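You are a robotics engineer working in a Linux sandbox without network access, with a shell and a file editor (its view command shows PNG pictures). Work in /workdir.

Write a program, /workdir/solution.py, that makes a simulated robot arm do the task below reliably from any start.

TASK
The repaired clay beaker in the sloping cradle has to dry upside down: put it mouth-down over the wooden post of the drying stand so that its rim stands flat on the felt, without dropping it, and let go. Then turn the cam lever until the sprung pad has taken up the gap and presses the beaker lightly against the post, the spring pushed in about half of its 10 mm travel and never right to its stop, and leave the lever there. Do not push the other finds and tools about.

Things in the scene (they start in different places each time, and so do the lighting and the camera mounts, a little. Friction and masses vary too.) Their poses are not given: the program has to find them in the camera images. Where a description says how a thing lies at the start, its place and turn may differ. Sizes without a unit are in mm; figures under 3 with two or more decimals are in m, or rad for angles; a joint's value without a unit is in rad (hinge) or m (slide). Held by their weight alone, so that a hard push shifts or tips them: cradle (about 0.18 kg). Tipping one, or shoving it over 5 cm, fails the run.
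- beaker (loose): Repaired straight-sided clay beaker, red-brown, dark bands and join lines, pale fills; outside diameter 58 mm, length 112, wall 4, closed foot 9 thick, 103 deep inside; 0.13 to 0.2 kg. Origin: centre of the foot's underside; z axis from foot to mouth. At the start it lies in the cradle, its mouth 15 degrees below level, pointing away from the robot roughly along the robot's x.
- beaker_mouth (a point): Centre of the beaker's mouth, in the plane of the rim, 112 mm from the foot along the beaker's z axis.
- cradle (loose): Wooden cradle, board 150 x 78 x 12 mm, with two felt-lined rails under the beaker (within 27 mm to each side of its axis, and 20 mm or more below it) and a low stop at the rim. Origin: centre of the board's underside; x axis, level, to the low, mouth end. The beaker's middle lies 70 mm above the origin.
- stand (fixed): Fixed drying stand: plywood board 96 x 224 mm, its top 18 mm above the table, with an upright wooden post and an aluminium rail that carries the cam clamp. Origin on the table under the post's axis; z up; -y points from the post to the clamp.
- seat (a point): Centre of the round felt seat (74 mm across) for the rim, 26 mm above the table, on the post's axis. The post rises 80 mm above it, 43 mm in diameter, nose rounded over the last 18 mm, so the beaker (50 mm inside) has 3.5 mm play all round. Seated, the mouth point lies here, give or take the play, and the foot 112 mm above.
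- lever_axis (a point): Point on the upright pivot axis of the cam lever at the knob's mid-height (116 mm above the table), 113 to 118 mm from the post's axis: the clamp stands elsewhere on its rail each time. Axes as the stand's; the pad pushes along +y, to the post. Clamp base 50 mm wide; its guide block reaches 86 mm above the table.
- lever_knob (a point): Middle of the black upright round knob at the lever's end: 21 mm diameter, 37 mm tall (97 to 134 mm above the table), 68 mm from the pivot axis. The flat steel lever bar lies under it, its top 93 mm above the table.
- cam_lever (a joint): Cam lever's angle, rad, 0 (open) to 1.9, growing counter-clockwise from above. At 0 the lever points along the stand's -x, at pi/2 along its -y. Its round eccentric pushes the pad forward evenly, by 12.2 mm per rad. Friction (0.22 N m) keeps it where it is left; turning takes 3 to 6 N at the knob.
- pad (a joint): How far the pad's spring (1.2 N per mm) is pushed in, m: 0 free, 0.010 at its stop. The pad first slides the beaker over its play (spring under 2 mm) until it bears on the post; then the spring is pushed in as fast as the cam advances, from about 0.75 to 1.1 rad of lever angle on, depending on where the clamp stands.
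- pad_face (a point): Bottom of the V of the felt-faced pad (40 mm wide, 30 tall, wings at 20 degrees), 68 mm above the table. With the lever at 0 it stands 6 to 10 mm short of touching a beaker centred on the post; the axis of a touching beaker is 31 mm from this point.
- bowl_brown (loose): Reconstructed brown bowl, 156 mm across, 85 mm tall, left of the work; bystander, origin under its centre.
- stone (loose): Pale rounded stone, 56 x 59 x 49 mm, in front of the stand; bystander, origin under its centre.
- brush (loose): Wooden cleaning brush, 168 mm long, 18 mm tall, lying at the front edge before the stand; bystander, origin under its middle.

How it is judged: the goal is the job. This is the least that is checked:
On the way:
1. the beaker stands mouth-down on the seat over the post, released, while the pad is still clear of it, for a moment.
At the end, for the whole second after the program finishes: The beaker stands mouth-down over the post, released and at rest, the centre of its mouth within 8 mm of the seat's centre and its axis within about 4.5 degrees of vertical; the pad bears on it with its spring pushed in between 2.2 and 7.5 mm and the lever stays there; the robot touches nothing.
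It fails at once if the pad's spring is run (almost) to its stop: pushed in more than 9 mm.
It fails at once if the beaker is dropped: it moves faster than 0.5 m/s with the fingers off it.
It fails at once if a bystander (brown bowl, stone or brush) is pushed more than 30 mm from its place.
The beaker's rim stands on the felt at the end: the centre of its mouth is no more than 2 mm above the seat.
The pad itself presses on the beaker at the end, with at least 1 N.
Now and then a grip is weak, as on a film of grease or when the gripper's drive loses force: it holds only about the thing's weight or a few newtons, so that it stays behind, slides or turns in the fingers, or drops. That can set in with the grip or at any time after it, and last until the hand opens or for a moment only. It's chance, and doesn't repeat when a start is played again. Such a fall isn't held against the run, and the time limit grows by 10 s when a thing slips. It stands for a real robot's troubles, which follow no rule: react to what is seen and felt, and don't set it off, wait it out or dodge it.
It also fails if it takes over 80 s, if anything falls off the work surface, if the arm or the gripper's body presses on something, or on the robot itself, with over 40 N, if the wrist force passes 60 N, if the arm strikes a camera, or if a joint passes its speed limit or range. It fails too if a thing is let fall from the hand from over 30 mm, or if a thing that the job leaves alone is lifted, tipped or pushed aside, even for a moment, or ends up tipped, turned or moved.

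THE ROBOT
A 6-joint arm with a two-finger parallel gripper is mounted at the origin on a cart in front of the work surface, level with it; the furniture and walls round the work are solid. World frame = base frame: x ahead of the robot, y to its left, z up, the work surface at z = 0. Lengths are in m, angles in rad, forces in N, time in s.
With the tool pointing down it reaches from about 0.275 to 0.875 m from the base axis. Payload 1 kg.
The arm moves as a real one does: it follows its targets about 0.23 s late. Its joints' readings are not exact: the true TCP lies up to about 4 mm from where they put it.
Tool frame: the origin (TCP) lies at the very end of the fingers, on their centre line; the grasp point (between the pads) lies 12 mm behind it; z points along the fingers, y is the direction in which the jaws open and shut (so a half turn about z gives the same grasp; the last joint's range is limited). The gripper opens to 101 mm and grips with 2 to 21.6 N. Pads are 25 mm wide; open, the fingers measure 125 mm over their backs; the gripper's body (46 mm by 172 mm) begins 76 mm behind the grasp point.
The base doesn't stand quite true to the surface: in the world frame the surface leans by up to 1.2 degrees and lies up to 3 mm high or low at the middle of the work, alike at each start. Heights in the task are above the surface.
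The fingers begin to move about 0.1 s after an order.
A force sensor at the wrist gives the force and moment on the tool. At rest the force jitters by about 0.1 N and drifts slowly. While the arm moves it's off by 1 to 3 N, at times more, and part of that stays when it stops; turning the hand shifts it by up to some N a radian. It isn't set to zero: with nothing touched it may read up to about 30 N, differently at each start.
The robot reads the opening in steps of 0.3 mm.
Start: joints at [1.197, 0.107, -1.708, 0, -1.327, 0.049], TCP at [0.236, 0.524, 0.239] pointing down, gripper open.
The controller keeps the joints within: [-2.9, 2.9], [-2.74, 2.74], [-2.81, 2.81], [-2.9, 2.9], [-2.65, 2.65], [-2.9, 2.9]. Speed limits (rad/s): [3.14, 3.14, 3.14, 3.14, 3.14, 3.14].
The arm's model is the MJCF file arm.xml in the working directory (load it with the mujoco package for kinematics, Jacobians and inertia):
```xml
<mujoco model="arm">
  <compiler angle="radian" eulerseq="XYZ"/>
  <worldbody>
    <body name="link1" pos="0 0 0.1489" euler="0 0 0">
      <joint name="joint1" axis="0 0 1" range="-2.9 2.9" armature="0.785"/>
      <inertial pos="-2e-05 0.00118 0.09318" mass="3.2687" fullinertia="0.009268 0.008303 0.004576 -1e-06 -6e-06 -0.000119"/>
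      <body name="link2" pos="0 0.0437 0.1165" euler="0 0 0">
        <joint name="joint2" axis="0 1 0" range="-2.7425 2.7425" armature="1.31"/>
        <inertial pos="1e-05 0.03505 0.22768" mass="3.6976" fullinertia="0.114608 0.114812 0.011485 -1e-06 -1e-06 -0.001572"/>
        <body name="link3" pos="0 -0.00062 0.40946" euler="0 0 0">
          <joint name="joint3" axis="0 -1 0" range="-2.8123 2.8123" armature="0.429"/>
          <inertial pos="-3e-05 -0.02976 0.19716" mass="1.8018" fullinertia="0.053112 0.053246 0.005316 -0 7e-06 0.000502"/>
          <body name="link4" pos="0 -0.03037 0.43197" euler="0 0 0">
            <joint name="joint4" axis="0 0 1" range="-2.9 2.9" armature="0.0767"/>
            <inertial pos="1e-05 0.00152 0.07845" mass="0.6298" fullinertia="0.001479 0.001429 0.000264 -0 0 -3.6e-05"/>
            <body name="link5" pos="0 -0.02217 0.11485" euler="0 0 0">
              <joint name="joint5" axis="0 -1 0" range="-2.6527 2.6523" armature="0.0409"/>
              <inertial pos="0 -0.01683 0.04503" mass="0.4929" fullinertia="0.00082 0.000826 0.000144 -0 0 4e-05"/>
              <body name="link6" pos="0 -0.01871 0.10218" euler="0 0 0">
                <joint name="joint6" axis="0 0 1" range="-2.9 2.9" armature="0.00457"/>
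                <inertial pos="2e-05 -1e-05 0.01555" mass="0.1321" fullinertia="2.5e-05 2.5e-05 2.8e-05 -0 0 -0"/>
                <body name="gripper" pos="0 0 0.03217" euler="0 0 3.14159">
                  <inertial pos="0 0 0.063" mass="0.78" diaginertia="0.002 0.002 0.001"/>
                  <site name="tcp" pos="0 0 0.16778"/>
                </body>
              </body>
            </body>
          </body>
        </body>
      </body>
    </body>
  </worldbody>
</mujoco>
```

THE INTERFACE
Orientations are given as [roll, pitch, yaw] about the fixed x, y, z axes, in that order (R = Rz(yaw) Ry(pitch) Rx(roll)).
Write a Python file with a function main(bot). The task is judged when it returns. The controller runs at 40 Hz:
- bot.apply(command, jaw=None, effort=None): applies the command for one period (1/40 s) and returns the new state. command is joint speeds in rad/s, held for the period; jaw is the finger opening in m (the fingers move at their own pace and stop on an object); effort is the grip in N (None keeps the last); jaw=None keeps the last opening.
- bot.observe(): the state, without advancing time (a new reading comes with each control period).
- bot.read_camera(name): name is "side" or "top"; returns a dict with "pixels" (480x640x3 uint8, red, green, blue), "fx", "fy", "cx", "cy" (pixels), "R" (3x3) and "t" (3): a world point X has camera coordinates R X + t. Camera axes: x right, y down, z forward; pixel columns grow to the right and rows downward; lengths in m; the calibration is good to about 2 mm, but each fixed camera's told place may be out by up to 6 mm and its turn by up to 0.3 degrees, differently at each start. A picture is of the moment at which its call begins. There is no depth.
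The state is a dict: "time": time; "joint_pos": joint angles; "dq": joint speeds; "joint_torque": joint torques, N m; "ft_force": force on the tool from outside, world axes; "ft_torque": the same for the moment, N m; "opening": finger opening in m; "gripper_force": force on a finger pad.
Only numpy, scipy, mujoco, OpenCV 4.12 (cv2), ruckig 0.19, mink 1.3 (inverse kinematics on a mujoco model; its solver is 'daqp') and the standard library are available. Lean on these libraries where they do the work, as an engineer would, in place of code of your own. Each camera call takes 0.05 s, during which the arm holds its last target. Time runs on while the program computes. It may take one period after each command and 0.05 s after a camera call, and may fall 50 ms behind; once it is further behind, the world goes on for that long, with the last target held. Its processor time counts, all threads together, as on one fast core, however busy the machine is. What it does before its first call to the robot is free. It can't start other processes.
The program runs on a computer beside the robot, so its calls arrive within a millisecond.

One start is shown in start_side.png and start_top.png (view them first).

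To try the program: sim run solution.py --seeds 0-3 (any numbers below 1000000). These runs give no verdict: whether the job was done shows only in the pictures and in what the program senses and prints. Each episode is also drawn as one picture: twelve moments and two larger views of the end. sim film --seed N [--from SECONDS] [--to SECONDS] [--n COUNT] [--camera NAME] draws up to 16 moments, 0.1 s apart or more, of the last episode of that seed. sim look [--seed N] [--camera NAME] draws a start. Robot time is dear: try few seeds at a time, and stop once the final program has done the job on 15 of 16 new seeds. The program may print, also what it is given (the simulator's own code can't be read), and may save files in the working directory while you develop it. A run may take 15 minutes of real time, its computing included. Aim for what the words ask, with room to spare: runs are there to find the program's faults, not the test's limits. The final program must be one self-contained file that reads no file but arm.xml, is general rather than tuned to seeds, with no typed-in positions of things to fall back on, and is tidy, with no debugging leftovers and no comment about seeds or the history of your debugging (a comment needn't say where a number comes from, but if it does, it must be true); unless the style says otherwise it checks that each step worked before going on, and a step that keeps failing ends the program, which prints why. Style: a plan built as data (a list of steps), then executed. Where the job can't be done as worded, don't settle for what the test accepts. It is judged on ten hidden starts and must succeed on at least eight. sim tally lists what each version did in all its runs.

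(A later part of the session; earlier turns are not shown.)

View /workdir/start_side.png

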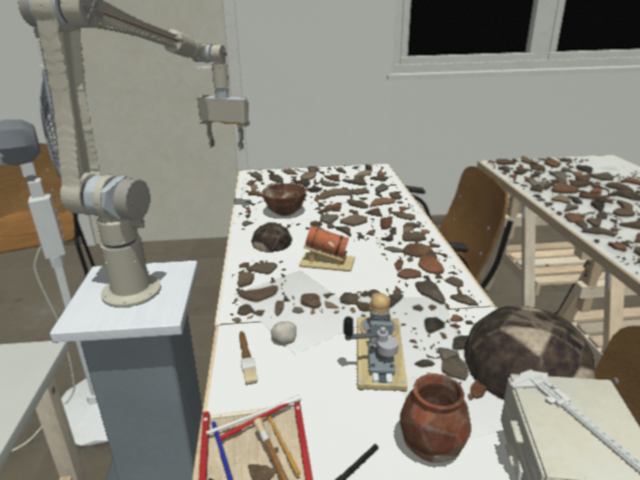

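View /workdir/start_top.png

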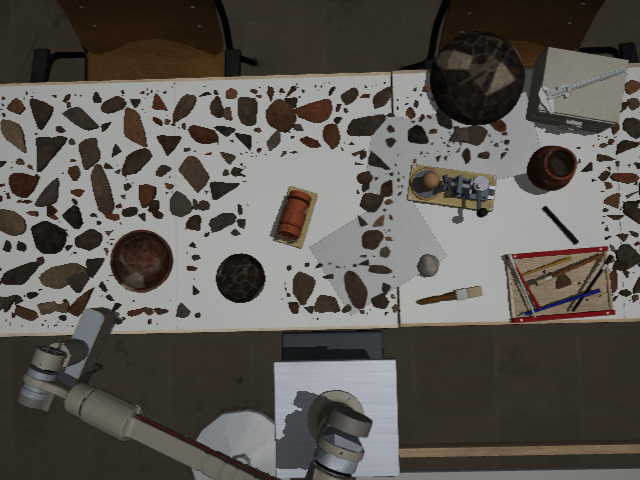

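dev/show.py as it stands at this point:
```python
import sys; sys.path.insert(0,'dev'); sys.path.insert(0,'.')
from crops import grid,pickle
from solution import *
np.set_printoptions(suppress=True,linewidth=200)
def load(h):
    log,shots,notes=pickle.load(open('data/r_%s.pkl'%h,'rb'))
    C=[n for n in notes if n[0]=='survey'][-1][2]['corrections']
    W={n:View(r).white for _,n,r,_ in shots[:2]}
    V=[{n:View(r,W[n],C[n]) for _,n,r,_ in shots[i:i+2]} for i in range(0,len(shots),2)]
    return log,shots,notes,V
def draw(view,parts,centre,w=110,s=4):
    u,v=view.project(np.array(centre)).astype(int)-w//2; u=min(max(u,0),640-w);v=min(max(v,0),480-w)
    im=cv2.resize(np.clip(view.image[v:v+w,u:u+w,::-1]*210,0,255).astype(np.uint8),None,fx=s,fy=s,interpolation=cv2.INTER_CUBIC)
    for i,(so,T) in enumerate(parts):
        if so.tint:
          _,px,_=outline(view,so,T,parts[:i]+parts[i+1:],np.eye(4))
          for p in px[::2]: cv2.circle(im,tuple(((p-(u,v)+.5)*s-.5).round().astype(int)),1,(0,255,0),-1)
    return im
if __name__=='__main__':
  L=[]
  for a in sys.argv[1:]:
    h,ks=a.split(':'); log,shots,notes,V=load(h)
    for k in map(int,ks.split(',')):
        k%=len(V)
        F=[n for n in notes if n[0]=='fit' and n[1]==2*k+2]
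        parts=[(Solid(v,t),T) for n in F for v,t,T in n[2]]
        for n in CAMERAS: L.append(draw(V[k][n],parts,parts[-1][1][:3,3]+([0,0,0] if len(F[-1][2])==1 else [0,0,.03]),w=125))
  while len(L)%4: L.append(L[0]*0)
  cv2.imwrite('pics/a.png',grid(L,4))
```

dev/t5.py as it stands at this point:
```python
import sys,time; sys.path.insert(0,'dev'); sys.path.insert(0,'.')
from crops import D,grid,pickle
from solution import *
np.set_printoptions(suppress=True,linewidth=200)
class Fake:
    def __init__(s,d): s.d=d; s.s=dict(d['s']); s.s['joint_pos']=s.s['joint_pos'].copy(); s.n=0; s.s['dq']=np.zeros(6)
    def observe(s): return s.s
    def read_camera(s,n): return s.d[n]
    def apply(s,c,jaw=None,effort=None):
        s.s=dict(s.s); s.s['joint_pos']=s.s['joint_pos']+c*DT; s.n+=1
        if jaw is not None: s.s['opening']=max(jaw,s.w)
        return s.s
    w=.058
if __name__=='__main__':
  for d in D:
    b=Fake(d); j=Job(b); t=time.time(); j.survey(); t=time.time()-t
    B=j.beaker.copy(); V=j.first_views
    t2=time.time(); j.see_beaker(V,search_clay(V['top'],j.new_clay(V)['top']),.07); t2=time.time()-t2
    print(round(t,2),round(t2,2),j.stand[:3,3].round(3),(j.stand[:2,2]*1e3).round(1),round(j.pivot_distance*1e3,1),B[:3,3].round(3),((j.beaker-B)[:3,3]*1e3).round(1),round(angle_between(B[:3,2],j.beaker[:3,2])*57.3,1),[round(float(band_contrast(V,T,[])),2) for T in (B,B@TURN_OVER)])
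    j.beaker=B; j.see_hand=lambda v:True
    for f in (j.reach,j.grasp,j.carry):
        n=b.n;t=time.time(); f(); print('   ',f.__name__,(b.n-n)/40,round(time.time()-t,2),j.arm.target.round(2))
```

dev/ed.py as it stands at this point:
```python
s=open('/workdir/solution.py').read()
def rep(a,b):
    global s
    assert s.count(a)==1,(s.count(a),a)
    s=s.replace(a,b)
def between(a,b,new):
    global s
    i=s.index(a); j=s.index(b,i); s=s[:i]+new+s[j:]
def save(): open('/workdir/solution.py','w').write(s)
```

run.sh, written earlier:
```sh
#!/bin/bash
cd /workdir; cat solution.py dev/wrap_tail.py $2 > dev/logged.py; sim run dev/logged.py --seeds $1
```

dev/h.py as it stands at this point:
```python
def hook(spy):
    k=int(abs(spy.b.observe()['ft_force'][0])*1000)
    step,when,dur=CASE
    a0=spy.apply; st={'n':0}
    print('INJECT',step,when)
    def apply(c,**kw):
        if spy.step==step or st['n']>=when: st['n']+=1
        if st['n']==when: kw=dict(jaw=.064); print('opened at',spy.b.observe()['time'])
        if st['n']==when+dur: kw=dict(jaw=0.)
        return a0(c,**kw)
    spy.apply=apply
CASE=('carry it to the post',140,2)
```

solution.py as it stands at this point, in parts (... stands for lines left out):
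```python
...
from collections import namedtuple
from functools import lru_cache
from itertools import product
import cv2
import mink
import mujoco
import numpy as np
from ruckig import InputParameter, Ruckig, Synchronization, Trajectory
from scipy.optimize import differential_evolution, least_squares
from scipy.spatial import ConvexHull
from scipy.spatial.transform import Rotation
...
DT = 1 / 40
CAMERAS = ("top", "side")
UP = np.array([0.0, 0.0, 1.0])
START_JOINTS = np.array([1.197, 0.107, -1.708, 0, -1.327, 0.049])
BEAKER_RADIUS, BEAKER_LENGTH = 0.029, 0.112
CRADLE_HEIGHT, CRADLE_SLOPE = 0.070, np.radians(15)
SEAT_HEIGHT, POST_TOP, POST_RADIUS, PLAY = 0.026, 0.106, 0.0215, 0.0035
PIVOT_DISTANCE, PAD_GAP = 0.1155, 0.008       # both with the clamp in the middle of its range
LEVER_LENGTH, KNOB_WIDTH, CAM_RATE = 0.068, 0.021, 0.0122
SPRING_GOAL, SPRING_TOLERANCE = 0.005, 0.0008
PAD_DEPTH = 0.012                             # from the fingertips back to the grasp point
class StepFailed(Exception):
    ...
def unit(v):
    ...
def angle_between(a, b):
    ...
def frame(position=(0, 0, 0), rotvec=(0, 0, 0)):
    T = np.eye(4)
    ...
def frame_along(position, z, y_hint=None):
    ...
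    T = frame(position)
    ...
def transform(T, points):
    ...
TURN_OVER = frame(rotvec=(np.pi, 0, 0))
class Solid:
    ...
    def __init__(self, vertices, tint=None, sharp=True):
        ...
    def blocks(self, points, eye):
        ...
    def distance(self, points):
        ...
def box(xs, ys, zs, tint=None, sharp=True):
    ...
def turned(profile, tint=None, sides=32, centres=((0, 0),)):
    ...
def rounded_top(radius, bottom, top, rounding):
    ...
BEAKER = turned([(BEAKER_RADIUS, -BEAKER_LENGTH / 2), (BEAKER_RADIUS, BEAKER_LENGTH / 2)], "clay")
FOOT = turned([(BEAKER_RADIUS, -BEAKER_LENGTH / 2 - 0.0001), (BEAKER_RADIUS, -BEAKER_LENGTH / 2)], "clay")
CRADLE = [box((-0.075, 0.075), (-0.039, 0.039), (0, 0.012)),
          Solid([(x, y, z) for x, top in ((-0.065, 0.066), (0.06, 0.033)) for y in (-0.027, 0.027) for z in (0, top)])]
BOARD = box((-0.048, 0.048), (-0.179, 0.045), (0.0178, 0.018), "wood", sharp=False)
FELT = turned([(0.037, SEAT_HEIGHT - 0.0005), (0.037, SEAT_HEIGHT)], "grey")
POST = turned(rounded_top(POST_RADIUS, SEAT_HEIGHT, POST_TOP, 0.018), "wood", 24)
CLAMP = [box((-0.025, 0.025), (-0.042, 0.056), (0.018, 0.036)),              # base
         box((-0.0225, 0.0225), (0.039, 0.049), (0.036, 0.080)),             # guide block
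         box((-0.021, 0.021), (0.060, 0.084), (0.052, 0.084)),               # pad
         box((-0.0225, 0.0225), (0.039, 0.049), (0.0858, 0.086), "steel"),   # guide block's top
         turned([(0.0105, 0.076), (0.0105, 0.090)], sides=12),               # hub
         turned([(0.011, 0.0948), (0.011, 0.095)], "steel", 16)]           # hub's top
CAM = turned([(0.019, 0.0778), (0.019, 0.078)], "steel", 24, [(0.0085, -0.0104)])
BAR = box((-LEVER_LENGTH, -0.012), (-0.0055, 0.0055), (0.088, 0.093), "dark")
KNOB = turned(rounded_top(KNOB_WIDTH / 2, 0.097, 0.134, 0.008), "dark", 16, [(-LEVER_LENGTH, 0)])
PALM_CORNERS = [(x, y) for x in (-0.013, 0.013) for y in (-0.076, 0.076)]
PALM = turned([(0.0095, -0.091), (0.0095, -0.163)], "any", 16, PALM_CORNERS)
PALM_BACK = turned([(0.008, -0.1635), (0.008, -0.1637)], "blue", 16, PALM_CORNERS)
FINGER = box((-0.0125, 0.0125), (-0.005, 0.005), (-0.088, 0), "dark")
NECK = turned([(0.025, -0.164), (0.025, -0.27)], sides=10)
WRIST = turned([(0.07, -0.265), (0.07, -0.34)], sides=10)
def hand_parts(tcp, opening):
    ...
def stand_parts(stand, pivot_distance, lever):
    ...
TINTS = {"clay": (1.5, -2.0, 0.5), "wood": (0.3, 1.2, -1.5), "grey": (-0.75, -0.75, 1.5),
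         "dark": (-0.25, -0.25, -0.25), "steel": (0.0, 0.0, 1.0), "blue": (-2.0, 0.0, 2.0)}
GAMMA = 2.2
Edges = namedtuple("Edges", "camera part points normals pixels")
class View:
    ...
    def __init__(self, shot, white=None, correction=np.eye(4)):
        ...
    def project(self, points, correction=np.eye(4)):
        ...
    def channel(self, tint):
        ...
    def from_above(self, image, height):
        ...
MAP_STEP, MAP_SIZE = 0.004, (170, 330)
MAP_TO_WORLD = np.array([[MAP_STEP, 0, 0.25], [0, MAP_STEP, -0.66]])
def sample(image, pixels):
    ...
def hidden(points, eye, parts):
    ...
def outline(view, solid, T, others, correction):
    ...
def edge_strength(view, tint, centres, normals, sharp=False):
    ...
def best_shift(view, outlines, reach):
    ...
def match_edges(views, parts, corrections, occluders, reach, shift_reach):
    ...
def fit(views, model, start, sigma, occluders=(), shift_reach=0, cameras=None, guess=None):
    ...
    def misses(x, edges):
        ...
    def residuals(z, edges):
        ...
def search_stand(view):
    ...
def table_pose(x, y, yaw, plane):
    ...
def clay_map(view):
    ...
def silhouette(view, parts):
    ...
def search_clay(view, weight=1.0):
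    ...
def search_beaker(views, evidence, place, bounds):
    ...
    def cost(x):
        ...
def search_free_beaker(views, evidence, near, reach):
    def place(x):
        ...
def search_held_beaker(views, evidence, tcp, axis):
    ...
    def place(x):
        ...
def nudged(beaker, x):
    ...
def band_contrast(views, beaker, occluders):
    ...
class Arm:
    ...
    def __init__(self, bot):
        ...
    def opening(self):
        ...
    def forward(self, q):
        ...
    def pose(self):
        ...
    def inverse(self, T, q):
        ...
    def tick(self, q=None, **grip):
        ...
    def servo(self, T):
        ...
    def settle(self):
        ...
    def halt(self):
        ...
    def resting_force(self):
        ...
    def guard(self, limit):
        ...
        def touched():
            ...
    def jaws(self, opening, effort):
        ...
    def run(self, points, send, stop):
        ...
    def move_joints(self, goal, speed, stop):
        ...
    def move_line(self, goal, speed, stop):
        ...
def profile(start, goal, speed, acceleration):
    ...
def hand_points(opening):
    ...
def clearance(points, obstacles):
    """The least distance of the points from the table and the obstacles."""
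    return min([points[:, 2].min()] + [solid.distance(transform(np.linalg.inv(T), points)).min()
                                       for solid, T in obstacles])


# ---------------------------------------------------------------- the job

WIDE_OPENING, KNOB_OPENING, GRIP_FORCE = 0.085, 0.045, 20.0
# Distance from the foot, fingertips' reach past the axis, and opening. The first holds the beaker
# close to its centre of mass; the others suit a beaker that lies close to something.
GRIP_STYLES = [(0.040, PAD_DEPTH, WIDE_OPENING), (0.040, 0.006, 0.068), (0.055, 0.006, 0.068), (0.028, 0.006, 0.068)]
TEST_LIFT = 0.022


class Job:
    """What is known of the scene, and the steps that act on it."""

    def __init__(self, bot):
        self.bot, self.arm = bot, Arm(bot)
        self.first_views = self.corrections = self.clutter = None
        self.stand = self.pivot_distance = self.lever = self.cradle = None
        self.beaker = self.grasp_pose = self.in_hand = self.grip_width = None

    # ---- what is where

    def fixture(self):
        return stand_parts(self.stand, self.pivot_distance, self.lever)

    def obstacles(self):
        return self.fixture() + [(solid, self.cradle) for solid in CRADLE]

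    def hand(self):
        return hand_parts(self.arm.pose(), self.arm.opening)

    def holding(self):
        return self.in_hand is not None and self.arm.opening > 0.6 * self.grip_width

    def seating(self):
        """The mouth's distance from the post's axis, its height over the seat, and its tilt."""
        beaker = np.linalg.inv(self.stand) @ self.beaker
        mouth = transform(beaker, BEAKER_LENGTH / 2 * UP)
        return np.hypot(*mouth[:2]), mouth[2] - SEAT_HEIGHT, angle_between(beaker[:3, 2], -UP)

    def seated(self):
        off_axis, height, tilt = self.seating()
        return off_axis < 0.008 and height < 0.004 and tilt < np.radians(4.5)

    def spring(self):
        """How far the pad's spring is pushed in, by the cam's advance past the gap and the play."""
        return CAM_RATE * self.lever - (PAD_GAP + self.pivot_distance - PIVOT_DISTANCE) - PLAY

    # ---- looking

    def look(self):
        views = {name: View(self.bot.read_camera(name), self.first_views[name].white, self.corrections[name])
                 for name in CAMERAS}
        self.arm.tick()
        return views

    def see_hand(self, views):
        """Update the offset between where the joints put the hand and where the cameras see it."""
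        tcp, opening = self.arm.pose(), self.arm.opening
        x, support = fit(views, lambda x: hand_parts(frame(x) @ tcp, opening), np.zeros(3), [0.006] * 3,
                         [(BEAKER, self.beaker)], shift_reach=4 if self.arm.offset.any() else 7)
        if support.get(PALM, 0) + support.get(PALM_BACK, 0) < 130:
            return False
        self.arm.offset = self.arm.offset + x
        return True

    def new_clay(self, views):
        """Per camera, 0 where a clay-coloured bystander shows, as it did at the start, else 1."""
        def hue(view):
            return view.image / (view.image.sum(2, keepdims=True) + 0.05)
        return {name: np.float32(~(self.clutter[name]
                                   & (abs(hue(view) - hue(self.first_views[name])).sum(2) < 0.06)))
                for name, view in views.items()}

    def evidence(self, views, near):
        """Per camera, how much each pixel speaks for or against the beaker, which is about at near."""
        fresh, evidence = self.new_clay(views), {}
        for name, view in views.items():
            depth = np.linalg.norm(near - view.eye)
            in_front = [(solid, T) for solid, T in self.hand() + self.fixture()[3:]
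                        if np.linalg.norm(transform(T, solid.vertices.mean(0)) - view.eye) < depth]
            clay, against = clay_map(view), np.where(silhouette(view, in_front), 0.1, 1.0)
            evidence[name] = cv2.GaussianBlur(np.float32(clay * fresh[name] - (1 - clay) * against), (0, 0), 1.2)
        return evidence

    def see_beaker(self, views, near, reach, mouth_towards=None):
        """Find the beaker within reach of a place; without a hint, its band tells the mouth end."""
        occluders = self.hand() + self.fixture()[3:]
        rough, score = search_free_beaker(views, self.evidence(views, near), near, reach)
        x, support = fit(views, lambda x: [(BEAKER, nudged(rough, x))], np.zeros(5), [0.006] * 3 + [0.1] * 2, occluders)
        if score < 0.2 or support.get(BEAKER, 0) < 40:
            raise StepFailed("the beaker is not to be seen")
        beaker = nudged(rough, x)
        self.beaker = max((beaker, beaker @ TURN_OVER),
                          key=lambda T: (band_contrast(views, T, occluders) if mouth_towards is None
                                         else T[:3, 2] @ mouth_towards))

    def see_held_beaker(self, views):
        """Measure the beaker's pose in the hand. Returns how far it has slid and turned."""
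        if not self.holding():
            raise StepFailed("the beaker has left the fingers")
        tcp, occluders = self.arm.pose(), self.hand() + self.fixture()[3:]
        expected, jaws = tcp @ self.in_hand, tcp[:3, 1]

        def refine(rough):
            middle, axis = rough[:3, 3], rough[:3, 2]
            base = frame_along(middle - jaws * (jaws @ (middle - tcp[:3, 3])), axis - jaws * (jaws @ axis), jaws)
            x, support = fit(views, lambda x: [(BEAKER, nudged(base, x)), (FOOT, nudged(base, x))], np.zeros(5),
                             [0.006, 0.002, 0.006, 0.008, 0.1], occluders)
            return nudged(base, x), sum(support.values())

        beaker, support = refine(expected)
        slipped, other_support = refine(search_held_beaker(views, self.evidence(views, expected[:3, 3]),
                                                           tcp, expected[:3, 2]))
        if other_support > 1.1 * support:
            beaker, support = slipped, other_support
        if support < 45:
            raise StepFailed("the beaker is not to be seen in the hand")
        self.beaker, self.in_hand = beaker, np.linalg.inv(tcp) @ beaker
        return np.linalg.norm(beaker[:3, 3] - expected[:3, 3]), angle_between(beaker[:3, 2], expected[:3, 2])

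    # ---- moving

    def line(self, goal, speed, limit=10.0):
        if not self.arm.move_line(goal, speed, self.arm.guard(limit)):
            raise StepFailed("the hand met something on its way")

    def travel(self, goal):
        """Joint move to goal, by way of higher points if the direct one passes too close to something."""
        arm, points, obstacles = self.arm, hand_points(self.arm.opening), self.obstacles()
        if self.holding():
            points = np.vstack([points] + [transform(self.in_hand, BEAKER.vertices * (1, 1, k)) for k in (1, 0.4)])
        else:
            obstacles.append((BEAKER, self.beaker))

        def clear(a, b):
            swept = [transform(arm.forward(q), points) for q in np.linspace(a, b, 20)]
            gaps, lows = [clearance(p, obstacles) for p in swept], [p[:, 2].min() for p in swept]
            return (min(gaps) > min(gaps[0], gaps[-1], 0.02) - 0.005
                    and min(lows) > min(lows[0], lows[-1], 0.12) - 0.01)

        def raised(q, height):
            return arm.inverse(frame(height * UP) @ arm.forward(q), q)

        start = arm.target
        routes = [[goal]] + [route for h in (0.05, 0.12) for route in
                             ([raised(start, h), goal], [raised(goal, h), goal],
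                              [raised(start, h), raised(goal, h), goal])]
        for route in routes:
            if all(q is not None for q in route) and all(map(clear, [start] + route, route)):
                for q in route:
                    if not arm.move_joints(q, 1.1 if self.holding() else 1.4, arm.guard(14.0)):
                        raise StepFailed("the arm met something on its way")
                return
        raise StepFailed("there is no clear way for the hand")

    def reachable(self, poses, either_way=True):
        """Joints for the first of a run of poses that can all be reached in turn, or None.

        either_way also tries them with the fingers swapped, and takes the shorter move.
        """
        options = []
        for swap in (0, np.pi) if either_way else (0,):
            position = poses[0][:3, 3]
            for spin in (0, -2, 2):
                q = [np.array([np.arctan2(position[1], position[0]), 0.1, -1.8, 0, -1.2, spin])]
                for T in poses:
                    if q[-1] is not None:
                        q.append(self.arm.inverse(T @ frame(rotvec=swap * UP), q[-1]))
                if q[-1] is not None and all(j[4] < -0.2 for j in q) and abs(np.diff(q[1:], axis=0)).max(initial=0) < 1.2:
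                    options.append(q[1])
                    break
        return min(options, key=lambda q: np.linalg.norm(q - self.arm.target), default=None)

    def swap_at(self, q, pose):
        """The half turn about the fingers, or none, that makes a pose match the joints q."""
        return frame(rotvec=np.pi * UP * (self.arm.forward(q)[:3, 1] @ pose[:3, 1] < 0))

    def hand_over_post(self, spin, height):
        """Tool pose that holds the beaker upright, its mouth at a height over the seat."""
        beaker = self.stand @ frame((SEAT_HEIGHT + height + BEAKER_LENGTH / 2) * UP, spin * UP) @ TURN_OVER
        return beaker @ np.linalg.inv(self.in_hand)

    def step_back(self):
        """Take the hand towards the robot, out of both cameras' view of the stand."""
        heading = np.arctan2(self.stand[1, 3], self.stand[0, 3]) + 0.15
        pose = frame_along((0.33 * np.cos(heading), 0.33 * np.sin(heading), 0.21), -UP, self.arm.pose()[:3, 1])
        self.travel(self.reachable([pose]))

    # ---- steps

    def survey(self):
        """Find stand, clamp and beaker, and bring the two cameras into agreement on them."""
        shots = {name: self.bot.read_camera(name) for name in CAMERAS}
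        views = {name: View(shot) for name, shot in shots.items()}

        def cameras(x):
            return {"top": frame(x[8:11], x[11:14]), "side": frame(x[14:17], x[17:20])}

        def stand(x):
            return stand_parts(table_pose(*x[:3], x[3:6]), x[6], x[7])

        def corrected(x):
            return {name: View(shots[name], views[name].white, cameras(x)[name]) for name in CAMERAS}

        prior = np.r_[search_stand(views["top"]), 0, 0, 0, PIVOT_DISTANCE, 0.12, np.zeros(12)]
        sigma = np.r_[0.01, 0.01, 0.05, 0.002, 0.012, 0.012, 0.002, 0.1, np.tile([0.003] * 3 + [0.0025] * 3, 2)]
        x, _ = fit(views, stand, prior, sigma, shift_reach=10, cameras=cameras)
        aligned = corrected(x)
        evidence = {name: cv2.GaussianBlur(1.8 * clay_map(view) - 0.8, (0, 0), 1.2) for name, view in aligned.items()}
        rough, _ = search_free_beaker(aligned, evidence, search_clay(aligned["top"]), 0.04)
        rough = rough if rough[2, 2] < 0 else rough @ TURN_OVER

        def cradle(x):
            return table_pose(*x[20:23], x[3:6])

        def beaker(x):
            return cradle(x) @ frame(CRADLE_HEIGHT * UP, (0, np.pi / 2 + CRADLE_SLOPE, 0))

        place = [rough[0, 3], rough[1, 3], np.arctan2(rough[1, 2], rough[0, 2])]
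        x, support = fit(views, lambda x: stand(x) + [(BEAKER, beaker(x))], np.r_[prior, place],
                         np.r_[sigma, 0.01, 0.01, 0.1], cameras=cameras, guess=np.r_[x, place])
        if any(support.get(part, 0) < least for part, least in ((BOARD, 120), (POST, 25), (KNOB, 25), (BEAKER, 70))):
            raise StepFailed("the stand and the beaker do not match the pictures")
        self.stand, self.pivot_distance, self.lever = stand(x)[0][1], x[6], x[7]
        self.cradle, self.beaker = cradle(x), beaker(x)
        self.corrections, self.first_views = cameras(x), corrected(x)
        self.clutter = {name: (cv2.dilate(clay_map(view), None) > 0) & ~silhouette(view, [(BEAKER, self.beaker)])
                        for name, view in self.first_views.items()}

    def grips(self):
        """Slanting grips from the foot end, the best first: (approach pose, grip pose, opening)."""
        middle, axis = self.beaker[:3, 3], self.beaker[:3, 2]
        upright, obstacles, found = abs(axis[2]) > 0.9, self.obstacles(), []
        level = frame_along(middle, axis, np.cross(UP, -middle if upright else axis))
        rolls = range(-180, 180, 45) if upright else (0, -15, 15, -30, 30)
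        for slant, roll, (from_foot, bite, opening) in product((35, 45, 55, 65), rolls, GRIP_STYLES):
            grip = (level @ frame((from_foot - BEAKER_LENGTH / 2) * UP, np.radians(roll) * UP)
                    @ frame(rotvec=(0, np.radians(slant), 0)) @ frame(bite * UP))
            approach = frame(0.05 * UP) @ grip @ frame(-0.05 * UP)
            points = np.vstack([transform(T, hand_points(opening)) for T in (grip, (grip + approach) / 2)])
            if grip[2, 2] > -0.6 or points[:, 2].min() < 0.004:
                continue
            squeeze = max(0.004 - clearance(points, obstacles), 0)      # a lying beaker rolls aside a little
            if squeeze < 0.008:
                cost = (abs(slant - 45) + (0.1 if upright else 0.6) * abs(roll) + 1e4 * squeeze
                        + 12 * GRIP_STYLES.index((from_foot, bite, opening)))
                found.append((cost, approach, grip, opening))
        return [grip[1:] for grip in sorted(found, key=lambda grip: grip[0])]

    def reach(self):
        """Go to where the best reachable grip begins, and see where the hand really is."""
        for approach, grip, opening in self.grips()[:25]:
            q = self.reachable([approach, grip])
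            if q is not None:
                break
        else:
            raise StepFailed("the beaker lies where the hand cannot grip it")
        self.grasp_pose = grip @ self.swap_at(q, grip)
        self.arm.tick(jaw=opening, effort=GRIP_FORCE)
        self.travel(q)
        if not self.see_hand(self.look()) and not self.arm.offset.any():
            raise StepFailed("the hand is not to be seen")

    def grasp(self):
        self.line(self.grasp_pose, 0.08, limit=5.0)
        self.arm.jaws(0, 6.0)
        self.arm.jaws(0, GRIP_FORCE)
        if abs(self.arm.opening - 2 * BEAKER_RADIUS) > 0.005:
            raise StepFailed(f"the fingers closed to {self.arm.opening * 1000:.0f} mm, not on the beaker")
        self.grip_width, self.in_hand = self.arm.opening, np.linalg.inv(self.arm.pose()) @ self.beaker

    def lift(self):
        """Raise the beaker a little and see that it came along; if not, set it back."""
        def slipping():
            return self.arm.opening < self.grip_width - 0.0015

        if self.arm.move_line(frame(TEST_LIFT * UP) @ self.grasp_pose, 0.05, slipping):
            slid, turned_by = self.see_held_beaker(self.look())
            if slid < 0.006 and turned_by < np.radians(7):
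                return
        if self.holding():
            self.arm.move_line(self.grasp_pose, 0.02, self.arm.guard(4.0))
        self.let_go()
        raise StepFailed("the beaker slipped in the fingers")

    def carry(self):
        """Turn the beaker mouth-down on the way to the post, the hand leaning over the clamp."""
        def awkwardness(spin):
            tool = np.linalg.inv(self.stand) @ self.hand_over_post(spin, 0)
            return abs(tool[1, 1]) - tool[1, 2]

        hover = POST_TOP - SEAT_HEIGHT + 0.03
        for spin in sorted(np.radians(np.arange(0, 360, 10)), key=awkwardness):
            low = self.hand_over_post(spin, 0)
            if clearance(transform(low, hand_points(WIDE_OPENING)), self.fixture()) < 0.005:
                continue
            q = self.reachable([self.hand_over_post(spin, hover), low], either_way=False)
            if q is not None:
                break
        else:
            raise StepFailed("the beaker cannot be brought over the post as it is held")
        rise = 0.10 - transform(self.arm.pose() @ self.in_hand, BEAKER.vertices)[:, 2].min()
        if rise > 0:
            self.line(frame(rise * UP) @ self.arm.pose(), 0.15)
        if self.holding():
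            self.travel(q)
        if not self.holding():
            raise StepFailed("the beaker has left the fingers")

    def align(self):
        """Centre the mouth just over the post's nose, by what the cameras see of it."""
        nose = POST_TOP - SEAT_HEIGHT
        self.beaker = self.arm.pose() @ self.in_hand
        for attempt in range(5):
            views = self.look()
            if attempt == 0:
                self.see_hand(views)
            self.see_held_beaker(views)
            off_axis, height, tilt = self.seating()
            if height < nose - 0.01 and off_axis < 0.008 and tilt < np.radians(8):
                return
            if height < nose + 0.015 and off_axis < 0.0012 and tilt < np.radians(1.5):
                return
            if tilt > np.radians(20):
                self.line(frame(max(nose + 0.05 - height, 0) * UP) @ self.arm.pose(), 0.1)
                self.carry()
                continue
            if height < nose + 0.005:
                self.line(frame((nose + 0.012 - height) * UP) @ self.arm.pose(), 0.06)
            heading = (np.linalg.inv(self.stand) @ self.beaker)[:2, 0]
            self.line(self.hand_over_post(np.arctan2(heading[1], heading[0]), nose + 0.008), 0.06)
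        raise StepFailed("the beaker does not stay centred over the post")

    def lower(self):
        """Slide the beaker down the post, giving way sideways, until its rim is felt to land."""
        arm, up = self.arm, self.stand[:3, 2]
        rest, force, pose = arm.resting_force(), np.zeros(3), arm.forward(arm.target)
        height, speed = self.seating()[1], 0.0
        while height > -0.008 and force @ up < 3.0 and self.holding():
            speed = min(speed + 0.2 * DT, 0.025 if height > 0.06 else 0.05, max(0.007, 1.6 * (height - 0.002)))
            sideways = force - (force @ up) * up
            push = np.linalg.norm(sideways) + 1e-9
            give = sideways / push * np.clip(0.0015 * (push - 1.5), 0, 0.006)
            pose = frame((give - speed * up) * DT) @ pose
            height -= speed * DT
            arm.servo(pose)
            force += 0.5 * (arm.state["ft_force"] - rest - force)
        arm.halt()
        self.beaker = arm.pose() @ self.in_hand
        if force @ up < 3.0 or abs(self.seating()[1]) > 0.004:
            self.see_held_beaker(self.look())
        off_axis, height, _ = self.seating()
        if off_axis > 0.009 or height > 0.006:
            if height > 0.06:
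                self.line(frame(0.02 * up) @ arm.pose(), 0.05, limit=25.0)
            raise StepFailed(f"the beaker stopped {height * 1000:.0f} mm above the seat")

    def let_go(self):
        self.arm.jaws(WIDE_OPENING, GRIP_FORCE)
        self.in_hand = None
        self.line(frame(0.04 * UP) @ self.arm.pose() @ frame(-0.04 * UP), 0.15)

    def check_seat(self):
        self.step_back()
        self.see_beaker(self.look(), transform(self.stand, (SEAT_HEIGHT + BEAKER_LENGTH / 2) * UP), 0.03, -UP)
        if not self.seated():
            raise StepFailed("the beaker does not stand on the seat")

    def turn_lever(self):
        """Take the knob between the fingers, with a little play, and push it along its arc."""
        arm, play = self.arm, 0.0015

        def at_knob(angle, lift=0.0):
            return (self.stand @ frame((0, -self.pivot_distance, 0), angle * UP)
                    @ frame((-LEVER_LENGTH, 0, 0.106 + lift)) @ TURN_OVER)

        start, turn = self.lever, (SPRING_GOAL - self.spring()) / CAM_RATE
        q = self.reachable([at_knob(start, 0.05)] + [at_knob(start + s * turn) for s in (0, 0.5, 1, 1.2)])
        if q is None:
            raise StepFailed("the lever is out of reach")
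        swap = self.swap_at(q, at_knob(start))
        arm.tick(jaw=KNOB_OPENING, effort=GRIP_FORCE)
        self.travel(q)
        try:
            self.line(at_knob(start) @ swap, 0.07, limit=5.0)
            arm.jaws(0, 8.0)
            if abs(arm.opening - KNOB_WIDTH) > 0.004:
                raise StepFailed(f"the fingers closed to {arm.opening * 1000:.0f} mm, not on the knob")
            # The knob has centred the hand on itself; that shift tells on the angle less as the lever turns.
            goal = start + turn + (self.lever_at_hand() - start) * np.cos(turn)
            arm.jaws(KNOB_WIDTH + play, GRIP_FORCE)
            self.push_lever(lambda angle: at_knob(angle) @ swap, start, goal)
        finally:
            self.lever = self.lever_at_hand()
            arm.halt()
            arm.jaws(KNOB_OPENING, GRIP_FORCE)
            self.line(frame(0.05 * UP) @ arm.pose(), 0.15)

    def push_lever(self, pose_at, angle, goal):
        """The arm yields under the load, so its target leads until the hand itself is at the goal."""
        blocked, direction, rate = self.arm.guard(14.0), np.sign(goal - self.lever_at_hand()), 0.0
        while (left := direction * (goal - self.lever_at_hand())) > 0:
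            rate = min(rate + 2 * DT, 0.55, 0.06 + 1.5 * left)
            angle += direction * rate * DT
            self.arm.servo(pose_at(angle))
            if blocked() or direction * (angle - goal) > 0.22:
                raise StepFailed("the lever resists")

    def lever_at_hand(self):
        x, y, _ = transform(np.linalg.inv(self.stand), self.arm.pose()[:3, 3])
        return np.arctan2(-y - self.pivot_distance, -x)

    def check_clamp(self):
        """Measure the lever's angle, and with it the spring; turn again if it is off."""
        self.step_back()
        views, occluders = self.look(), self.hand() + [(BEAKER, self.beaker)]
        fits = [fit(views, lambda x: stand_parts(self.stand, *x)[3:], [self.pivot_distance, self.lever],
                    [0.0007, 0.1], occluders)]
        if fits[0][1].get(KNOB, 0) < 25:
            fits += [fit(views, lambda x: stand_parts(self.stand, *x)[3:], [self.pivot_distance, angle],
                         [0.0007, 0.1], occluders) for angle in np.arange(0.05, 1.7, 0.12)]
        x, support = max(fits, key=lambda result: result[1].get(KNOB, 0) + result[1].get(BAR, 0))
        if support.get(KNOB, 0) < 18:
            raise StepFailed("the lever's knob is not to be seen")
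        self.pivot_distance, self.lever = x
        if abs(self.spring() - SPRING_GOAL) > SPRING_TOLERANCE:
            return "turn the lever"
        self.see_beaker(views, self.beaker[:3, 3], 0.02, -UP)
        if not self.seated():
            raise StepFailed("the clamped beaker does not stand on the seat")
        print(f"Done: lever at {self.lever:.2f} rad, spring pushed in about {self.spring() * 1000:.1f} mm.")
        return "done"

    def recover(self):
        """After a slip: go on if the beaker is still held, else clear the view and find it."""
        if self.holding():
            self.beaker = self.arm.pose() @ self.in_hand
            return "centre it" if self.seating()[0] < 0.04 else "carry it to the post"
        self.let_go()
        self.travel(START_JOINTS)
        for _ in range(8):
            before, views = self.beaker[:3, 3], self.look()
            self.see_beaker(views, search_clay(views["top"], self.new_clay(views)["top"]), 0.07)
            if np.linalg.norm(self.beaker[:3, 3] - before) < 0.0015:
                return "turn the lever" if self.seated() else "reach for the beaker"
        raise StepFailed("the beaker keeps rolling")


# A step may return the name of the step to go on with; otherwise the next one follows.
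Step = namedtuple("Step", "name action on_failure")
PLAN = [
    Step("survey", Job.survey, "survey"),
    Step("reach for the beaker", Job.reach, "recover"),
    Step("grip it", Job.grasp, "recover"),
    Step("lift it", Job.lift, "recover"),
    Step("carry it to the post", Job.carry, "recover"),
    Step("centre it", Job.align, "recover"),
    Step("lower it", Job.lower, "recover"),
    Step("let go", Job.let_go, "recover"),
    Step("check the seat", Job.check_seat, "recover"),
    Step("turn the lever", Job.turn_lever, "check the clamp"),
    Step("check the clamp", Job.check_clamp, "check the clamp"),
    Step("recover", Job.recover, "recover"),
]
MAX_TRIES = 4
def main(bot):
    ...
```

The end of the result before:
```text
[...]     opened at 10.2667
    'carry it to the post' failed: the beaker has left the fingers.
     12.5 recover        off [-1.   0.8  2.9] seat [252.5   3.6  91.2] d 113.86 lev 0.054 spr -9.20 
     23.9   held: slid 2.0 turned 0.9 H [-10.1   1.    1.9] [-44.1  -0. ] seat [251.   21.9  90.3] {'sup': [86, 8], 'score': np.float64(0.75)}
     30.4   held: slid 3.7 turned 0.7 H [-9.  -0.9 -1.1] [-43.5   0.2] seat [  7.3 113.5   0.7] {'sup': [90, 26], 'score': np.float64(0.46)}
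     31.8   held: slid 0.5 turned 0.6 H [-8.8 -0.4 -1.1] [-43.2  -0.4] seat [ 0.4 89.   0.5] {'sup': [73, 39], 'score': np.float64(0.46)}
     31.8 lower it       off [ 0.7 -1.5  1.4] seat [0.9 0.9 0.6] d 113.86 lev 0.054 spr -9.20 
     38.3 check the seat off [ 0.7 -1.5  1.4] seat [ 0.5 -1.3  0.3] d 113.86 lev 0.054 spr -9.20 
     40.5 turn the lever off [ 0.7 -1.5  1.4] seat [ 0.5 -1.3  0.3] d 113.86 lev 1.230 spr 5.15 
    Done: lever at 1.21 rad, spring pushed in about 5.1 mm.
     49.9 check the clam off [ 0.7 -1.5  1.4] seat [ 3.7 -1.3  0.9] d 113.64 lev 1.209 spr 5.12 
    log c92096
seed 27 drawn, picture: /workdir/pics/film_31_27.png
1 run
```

```bash
cd /workdir; cat > dev/t9.py <<'E'
from show import *
from t5 import Fake
log,shots,notes,V=load('8fcb4e')
b=Fake({'s':shots[0][3],'top':shots[0][2],'side':shots[1][2]}); j=Job(b); j.survey()
j.beaker=[n for n in notes if n[0]=='recover'][-1][2]['beaker']
print((np.linalg.inv(j.cradle)@j.beaker).round(3))
G=j.grips(); print(len(G))
for a,g,o in G[:25]: print(g[:3,2].round(2),g[:3,3].round(3),o,round(clearance(transform(g,hand_points(o)),j.obstacles()),4),j.reachable([a,g]))
level=frame_along(j.beaker[:3,3],j.beaker[:3,2],np.cross(UP,j.beaker[:3,2]))
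for roll in (-45,-30,-15,0,15,30,45):
  for ff,bi,o in GRIP_STYLES:
    g=level@frame((ff-.056)*UP,np.radians(roll)*UP)@frame(rotvec=(0,np.radians(55),0))@frame(bi*UP); p=transform(g,hand_points(o)); print(roll,ff,o,round(p[:,2].min(),4),round(clearance(p,j.obstacles()),4))
log,shots,notes,V=load('500d27');L=[]
F=[n for n in notes if n[0]=='fit']
for k,f in ((-2,F[-3]),(-1,F[-1])):
    parts=[(Solid(v,t),T) for v,t,T in f[2]]; print(f[3])
    for n in CAMERAS: L.append(draw(V[k][n],parts,parts[0][1][:3,3],w=80,s=6))
cv2.imwrite('pics/a.png',grid(L,4))
E
python dev/t9.py
```

View /workdir/pics/a.png

```text
[[ 0.011  0.016  1.    -0.01 ]
 [ 0.011  1.    -0.016  0.061]
 [-1.     0.011  0.011  0.032]
 [ 0.     0.     0.     1.   ]]
0
-45 0.04 0.085 -0.0161 -0.0161
-45 0.04 0.068 -0.0067 -0.0067
-45 0.055 0.068 -0.0065 -0.0065
-45 0.028 0.068 -0.0068 -0.0068
-30 0.04 0.085 -0.0088 -0.0157
-30 0.04 0.068 -0.0003 -0.0068
-30 0.055 0.068 -0.0001 -0.0071
-30 0.028 0.068 -0.0004 -0.0066
-15 0.04 0.085 0.0012 -0.0181
-15 0.04 0.068 0.0081 -0.0089
-15 0.055 0.068 0.0083 -0.0089
-15 0.028 0.068 0.008 -0.0084
0 0.04 0.085 0.0132 -0.0204
0 0.04 0.068 0.0181 -0.0119
0 0.055 0.068 0.0182 -0.0121
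0 0.028 0.068 0.018 -0.0095
15 0.04 0.085 0.0012 -0.0222
15 0.04 0.068 0.0081 -0.0159
15 0.055 0.068 0.0083 -0.0166
15 0.028 0.068 0.008 -0.0157
30 0.04 0.085 -0.0088 -0.0249
30 0.04 0.068 -0.0003 -0.0206
30 0.055 0.068 -0.0001 -0.0192
30 0.028 0.068 -0.0004 -0.0204
45 0.04 0.085 -0.0161 -0.0234
45 0.04 0.068 -0.0067 -0.0255
45 0.055 0.068 -0.0065 -0.0256
45 0.028 0.068 -0.0068 -0.019
[115]
[118]
```

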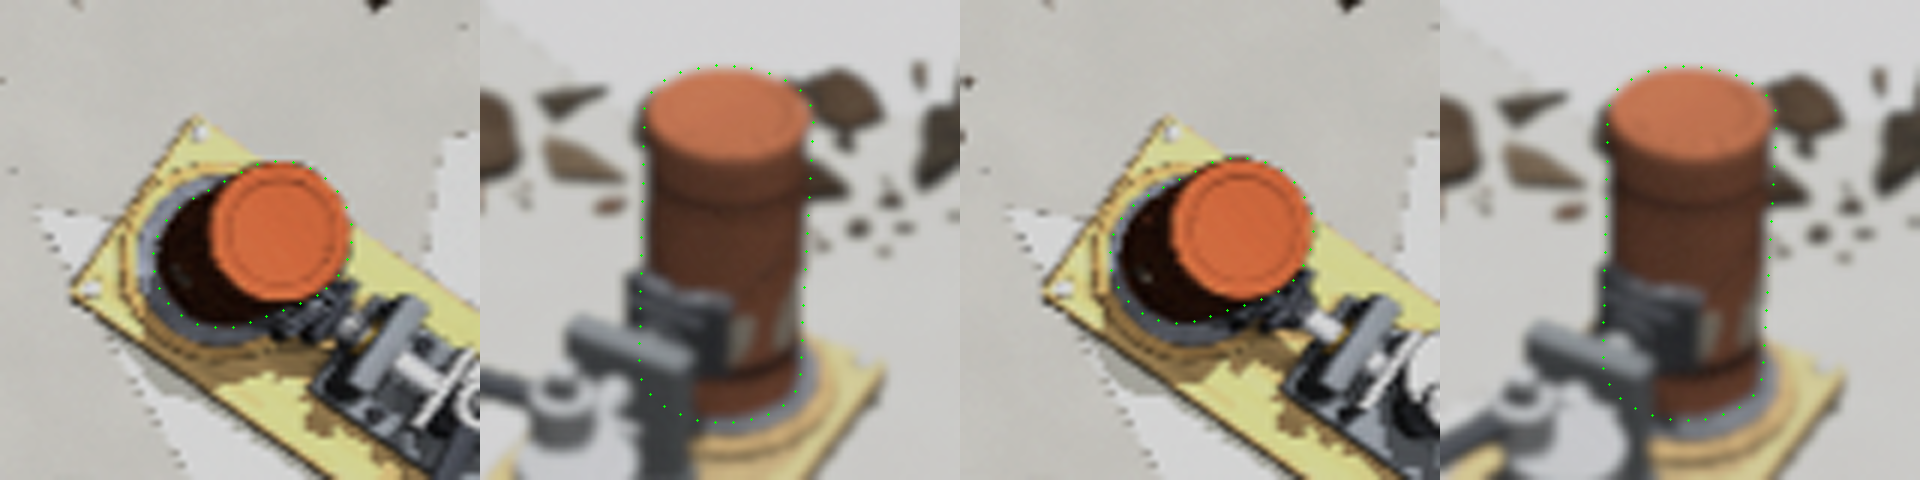

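```bash
cd /workdir/dev; python - <<'E'
from ed import *
between('    def see_beaker(','    def see_held_beaker','''    def see_beaker(self, views, near, reach, mouth_towards=None):
        """Find the beaker within reach of a place; without a hint, its band tells the mouth end."""
        occluders = self.hand() + self.fixture()[3:]

        def refine(rough, solids):
            x, support = fit(views, lambda x: [(solid, nudged(rough, x)) for solid in solids], np.zeros(5),
                             [0.006] * 3 + [0.1] * 2, occluders)
            return nudged(rough, x), sum(support.values())

        rough, score = search_free_beaker(views, self.evidence(views, near), near, reach)
        beaker, support = refine(rough, [BEAKER])
        if score < 0.2 or support < 40:
            raise StepFailed("the beaker is not to be seen")
        beaker = max((beaker, beaker @ TURN_OVER),
                     key=lambda T: (band_contrast(views, T, occluders) if mouth_towards is None
                                    else T[:3, 2] @ mouth_towards))
        self.beaker = refine(beaker, [BEAKER, FOOT])[0] if beaker[2, 2] < -0.9 else beaker

''')
rep('''            squeeze = max(0.004 - clearance(points, obstacles), 0)      # a lying beaker rolls aside a little
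            if squeeze < 0.008:
                cost = (abs(slant - 45) + (0.1 if upright else 0.6) * abs(roll) + 1e4 * squeeze
                        + 12 * GRIP_STYLES.index((from_foot, bite, opening)))
                found.append((cost, approach, grip, opening))
''','''            if clearance(points, obstacles) > 0.003:
                cost = abs(slant - 45) + (0.1 if upright else 0.6) * abs(roll) + 12 * rank
                found.append((cost, approach, grip, opening))
''')
rep('''        for slant, roll, (from_foot, bite, opening) in product((35, 45, 55, 65), rolls, GRIP_STYLES):
''','''        for slant, roll, (rank, style) in product((35, 45, 55, 65), rolls, enumerate(GRIP_STYLES)):
            from_foot, bite, opening = style
''')
rep('''            if grip[2, 2] > -0.6 or points[:, 2].min() < 0.004:
                continue
            if clearance(points, obstacles) > 0.003:''','''            if grip[2, 2] < -0.6 and clearance(points, obstacles) > 0.003:''')
rep('''        else:
            raise StepFailed("the beaker lies where the hand cannot grip it")
''','''        else:
            return "roll it clear"
''')
rep('''        raise StepFailed("the beaker keeps rolling")
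''','''        raise StepFailed("the beaker keeps rolling")

    def roll_clear(self):
        """Roll a lying beaker away from what blocks the grip: one fingertip pushes, the other stops it."""
        middle, axis, obstacles = self.beaker[:3, 3], self.beaker[:3, 2], self.obstacles()
        across, body = unit(np.cross(UP, axis)), transform(self.beaker, BEAKER.vertices * (1, 1, 0.5)) + 0.01 * UP
        away = max((across, -across), key=lambda way: min(solid.distance(transform(np.linalg.inv(T), body + 0.03 * way)).min()
                                                          for solid, T in obstacles))
        start = frame_along(middle + (WIDE_OPENING / 2 - 0.022) * away + 0.022 * UP, -UP, away)
        poses = [frame(0.05 * UP) @ start, start, frame(0.035 * away - 0.005 * UP) @ start]
        q = self.reachable(poses)
        if abs(axis[2]) > 0.3 or q is None or clearance(transform(start, hand_points(WIDE_OPENING)), obstacles) < 0:
            raise StepFailed("the beaker lies where the hand cannot grip it")
        swap = self.swap_at(q, start)
        self.travel(q)
        for pose, speed in zip(poses[1:], (0.06, 0.02)):
            self.line(pose @ swap, speed, limit=5.0)
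        return "recover"
''')
rep('''    Step("recover", Job.recover, "recover"),
''','''    Step("recover", Job.recover, "recover"),
    Step("roll it clear", Job.roll_clear, "recover"),
''')
rep('''        across, body = unit(np.cross(UP, axis)), transform(self.beaker, BEAKER.vertices * (1, 1, 0.5)) + 0.01 * UP
        away = max((across, -across), key=lambda way: min(solid.distance(transform(np.linalg.inv(T), body + 0.03 * way)).min()
                                                          for solid, T in obstacles))
''','''        across, core = unit(np.cross(UP, axis)), middle + np.outer(np.linspace(-0.04, 0.04, 5), axis)
        away = max((across, -across), key=lambda way: clearance(core + 0.05 * way, obstacles))
''')
rep('off_axis < 0.008 and height < 0.004 and','off_axis < 0.008 and height < 0.003 and')
save()
E
cd ..; r(){ (cat dev/hook_drop.py; echo "CASE=$2") > dev/h.py; dev/run.sh $1 dev/h.py | grep -v 'hand True'; }
r 23 "('carry it to the post',85,14)"; r 28 "('carry it to the post',130,1)"; r 29 "('lower it',25,1)"
python - <<'E'
import pickle,glob
for f in sorted(glob.glob('/workdir/data/r_*.pkl')):
    log,_,_=pickle.load(open(f,'rb'))
    g=[s['gripper_force'] for k,s in log if k in('lift it','carry it to the post','centre it','lower it')]
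    print(f[-10:-4],round(min(g),1),end='; ')
E
```

```text
seed 23: ran (43.98 s, 1.85 s of it while the program computed)
  peaks (forces smoothed over 0.04 s; joint_speed as a share of its limit): {'wrist_N': 7.86, 'joint_speed': 0.45}
  printed:
    INJECT carry it to the post 85
      0.0 survey         off [0. 0. 0.] seat [451.   29.5  75. ] d 116.58 lev 0.063 spr -11.82 [ 0. 11.]
      6.7   held: slid 2.3 turned 0.7 H [11.3  0.5 -2.4] [44.2  0. ] seat [450.   52.1  74.2] {'sup': [73, 2], 'score': np.float64(0.63)}
    opened at 8.825
    'carry it to the post' failed: the beaker has left the fingers.
     12.4 recover        off [-2.7 -4.1  4. ] seat [510.5   5.8  90.4] d 116.58 lev 0.063 spr -11.82 
    'roll it clear' failed: the hand met something on its way.
     22.3 recover        off [-2.7 -4.1  4. ] seat [511.5   5.3  90.2] d 116.58 lev 0.063 spr -11.82 
    'roll it clear' failed: the hand met something on its way.
     30.8 recover        off [-2.7 -4.1  4. ] seat [511.9   5.5  90.8] d 116.58 lev 0.063 spr -11.82 
    'roll it clear' failed: the hand met something on its way.
     39.0 recover        off [-2.7 -4.1  4. ] seat [510.3   5.9  90.1] d 116.58 lev 0.063 spr -11.82 
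    Giving up at 'reach for the beaker': the hand met something on its way.
    log 8fcb4e
seed 23 drawn, picture: /workdir/pics/film_32_23.png
1 run
seed 28: ran (35.08 s, 1.38 s of it while the program computed)
  peaks (forces smoothed over 0.04 s; joint_speed as a share of its limit): {'wrist_N': 6.79, 'joint_speed': 0.45}
  printed:
    INJECT carry it to the post 130
      0.0 survey         off [0. 0. 0.] seat [343.4  29.5  75. ] d 114.19 lev 0.187 spr -7.90 [ 4. 12.]
      7.1   held: slid 1.3 turned 0.1 H [11.8  0.1  0.6] [45.1  0. ] seat [342.3  50.6  75.1] {'sup': [78, 2], 'score': np.float64(0.68)}
    opened at 10.3833
     12.4   held: slid 14.4 turned 0.1 H [ 4.7 -0.2 13.2] [45.1  0.1] seat [ 11.8 106.    0.1] {'sup': [82, 46], 'score': np.float64(0.51)}
     13.6   held: slid 1.0 turned 0.4 H [ 5.  -0.4 14.1] [45.5  0.1] seat [ 0.7 88.   0.4] {'sup': [79, 38], 'score': np.float64(0.5)}
     13.6 lower it       off [-0.9  3.   1.5] seat [0.8 0.6 0.3] d 114.19 lev 0.187 spr -7.90 
     20.1 check the seat off [-0.9  3.   1.5] seat [0.4 0.3 0.5] d 114.19 lev 0.187 spr -7.90 
     22.5 turn the lever off [-0.9  3.   1.5] seat [0.4 0.3 0.5] d 114.19 lev 1.264 spr 5.23 
    Done: lever at 1.26 rad, spring pushed in about 5.3 mm.
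     31.6 check the clam off [-0.9  3.   1.5] seat [4.5 0.2 0.4] d 114.06 lev 1.257 spr 5.27 
    log 5b8cb9
seed 28 drawn, picture: /workdir/pics/film_33_28.png
1 run
seed 29: ran (32.96 s, 1.36 s of it while the program computed)
  peaks (forces smoothed over 0.04 s; joint_speed as a share of its limit): {'wrist_N': 7.57, 'joint_speed': 0.44}
  printed:
    INJECT lower it 25
      0.0 survey         off [0. 0. 0.] seat [331.9  29.5  75. ] d 113.35 lev 0.119 spr -7.90 [11.  9.]
      6.7   held: slid 0.9 turned 0.1 H [11.5  0.5 -0.4] [45.   0.1] seat [331.1  51.2  75. ] {'sup': [89, 2], 'score': np.float64(0.65)}
     11.7   held: slid 2.8 turned 1.7 H [10.8  1.   2.3] [46.6  0.6] seat [  2.7 106.4   1.7] {'sup': [85, 29], 'score': np.float64(0.52)}
     12.9   held: slid 1.0 turned 0.3 H [11.8  1.3  2.5] [46.8  0.4] seat [ 0.9 87.9  0.4] {'sup': [79, 24], 'score': np.float64(0.51)}
    opened at 13.4667
     16.2   held: slid 9.8 turned 0.4 H [18.5  2.4  9.6] [46.8  0. ] seat [0.7 2.3 0.6] {'sup': [50, 24], 'score': np.float64(0.38)}
     12.9 lower it       off [ 0.1 -1.2  1.5] seat [0.7 2.3 0.6] d 113.35 lev 0.119 spr -7.90 
     18.2 check the seat off [ 0.1 -1.2  1.5] seat [ 0.5 -0.   0.1] d 113.35 lev 0.119 spr -7.90 
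     20.4 turn the lever off [ 0.1 -1.2  1.5] seat [ 0.5 -0.   0.1] d 113.35 lev 1.196 spr 5.24 
    Done: lever at 1.17 rad, spring pushed in about 5.0 mm.
     29.6 check the clam off [ 0.1 -1.2  1.5] seat [4.3 0.2 0.2] d 113.23 lev 1.167 spr 5.01 
    log 685b01
seed 29 drawn, picture: /workdir/pics/film_34_29.png
1 run
05b21c 20.0; 22cb52 20.0; 44f4dc 20.0; 500d27 0.0; 5b8cb9 0.0; 62d16a 20.0; 685b01 0.0; 736f0b 20.0; 75afcd 20.0; 762ab1 20.0; 7dfbc3 0.0; 8fcb4e 0.0; 91aa08 0.0; a8397c 19.9; a91458 20.0; ac6f15 0.0; b3bfa3 0.0; c1e0c0 20.0; c92096 0.0; ce4346 20.0;
```

```bash
cd /workdir; python - <<'E'
import sys; sys.path.insert(0,'dev')
from show import *
from t5 import Fake
log,shots,notes,V=load('8fcb4e')
arm=Arm(Fake({'s':shots[0][3]})); n=[n for n in notes if n[0]=='recover'][0]; arm.offset=n[3]; B=n[2]['beaker']; print(B[:3,3])
rows=[s for k,s in log if k=='roll it clear' and s['time']<23]
f0=rows[0]['ft_force']
for s in rows[-130::4]: print(round(s['time'],2),((arm.forward(s['joint_pos'])[:3,3]-B[:3,3])*1e3).round(1),(s['ft_force']-f0).round(1),round(s['opening']*1e3,1))
E
sim film --seed 23 --from 20 --to 22.6 --n 6 --camera side
```

```text
[0.58414394 0.20270866 0.02996398]
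19.07 [-30.   72.1  87.2] [ 1.7 -3.2 -1.2] 84.9
19.18 [-14.1  43.5  77.2] [ 0.5 -2.2  0.1] 84.9
19.27 [-6.3 28.7 72.3] [-0.  -1.5 -0.2] 84.9
19.38 [-2.8 24.  71.7] [ 0.2 -0.3 -0.5] 84.9
19.48 [-0.9 22.9 72.6] [-0.4 -0.6  0.4] 84.9
19.57 [-0.5 22.3 72.5] [ 0.1 -0.5  0.2] 84.9
19.68 [-0.3 21.9 72.5] [-0.  -0.6  0.2] 84.9
19.77 [ 0.  21.6 72.6] [ 0.  -0.7 -0. ] 84.9
19.88 [ 0.1 21.3 72.4] [-0.4 -0.5  0.1] 84.9
19.98 [ 1.2 21.4 71.7] [ 0.3 -0.5  0.6] 84.9
20.07 [ 1.5 21.3 68.2] [-0.3  0.4 -0.1] 84.9
20.18 [ 0.7 20.9 62.1] [-0.9 -0.6  0.4] 84.9
20.27 [ 0.3 20.6 56. ] [-0.8 -0.7  0.1] 84.9
20.38 [ 0.3 20.6 50.2] [ 0.1 -1.2  0.5] 84.9
20.48 [ 0.3 20.6 44.3] [ 0.6 -0.7  0.6] 84.9
20.57 [ 0.3 20.6 38.3] [-0.3 -0.3  0.4] 84.9
20.68 [ 0.2 20.6 32.4] [-0.3 -0.9  0.1] 84.9
20.77 [-0.  20.4 27.3] [-0.4  0.3  0.5] 84.9
20.88 [-0.1 20.4 24.3] [-0.3 -0.5  0.6] 84.9
20.98 [ 0.3 20.6 23.4] [ 0.1 -0.7  0.5] 84.9
21.07 [ 0.5 20.7 23.1] [ 0.1 -0.4  0.5] 84.9
21.18 [ 0.4 20.6 22.8] [-0.1 -0.5  0.5] 84.9
21.27 [ 0.4 20.6 22.6] [-0.1 -0.5  0.5] 84.9
21.38 [ 0.4 20.6 22.4] [-0.2 -0.6  0.7] 84.9
21.48 [-0.1 21.1 21.7] [ 0.3 -0.3  0.5] 84.9
21.57 [-0.7 22.7 20.9] [-0.4 -0.4 -0.3] 84.9
21.68 [-0.3 24.8 21. ] [-0.4 -1.   0.3] 84.9
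21.77 [-0.2 26.5 21.4] [-0.6 -1.5  1.4] 84.9
21.88 [ 0.2 28.4 21.9] [-1.  -1.9  2.8] 84.9
21.98 [ 0.6 30.3 22.4] [-1.6 -2.5  4.3] 84.9
22.07 [ 1.  32.  22.7] [-1.7 -3.5  5.5] 84.9
22.18 [ 1.  32.5 22.8] [-2.1 -3.9  6.2] 84.9
22.27 [ 1.  32.4 22.8] [-1.8 -3.5  5.1] 84.9
picture: /workdir/pics/part_0_23.png
```

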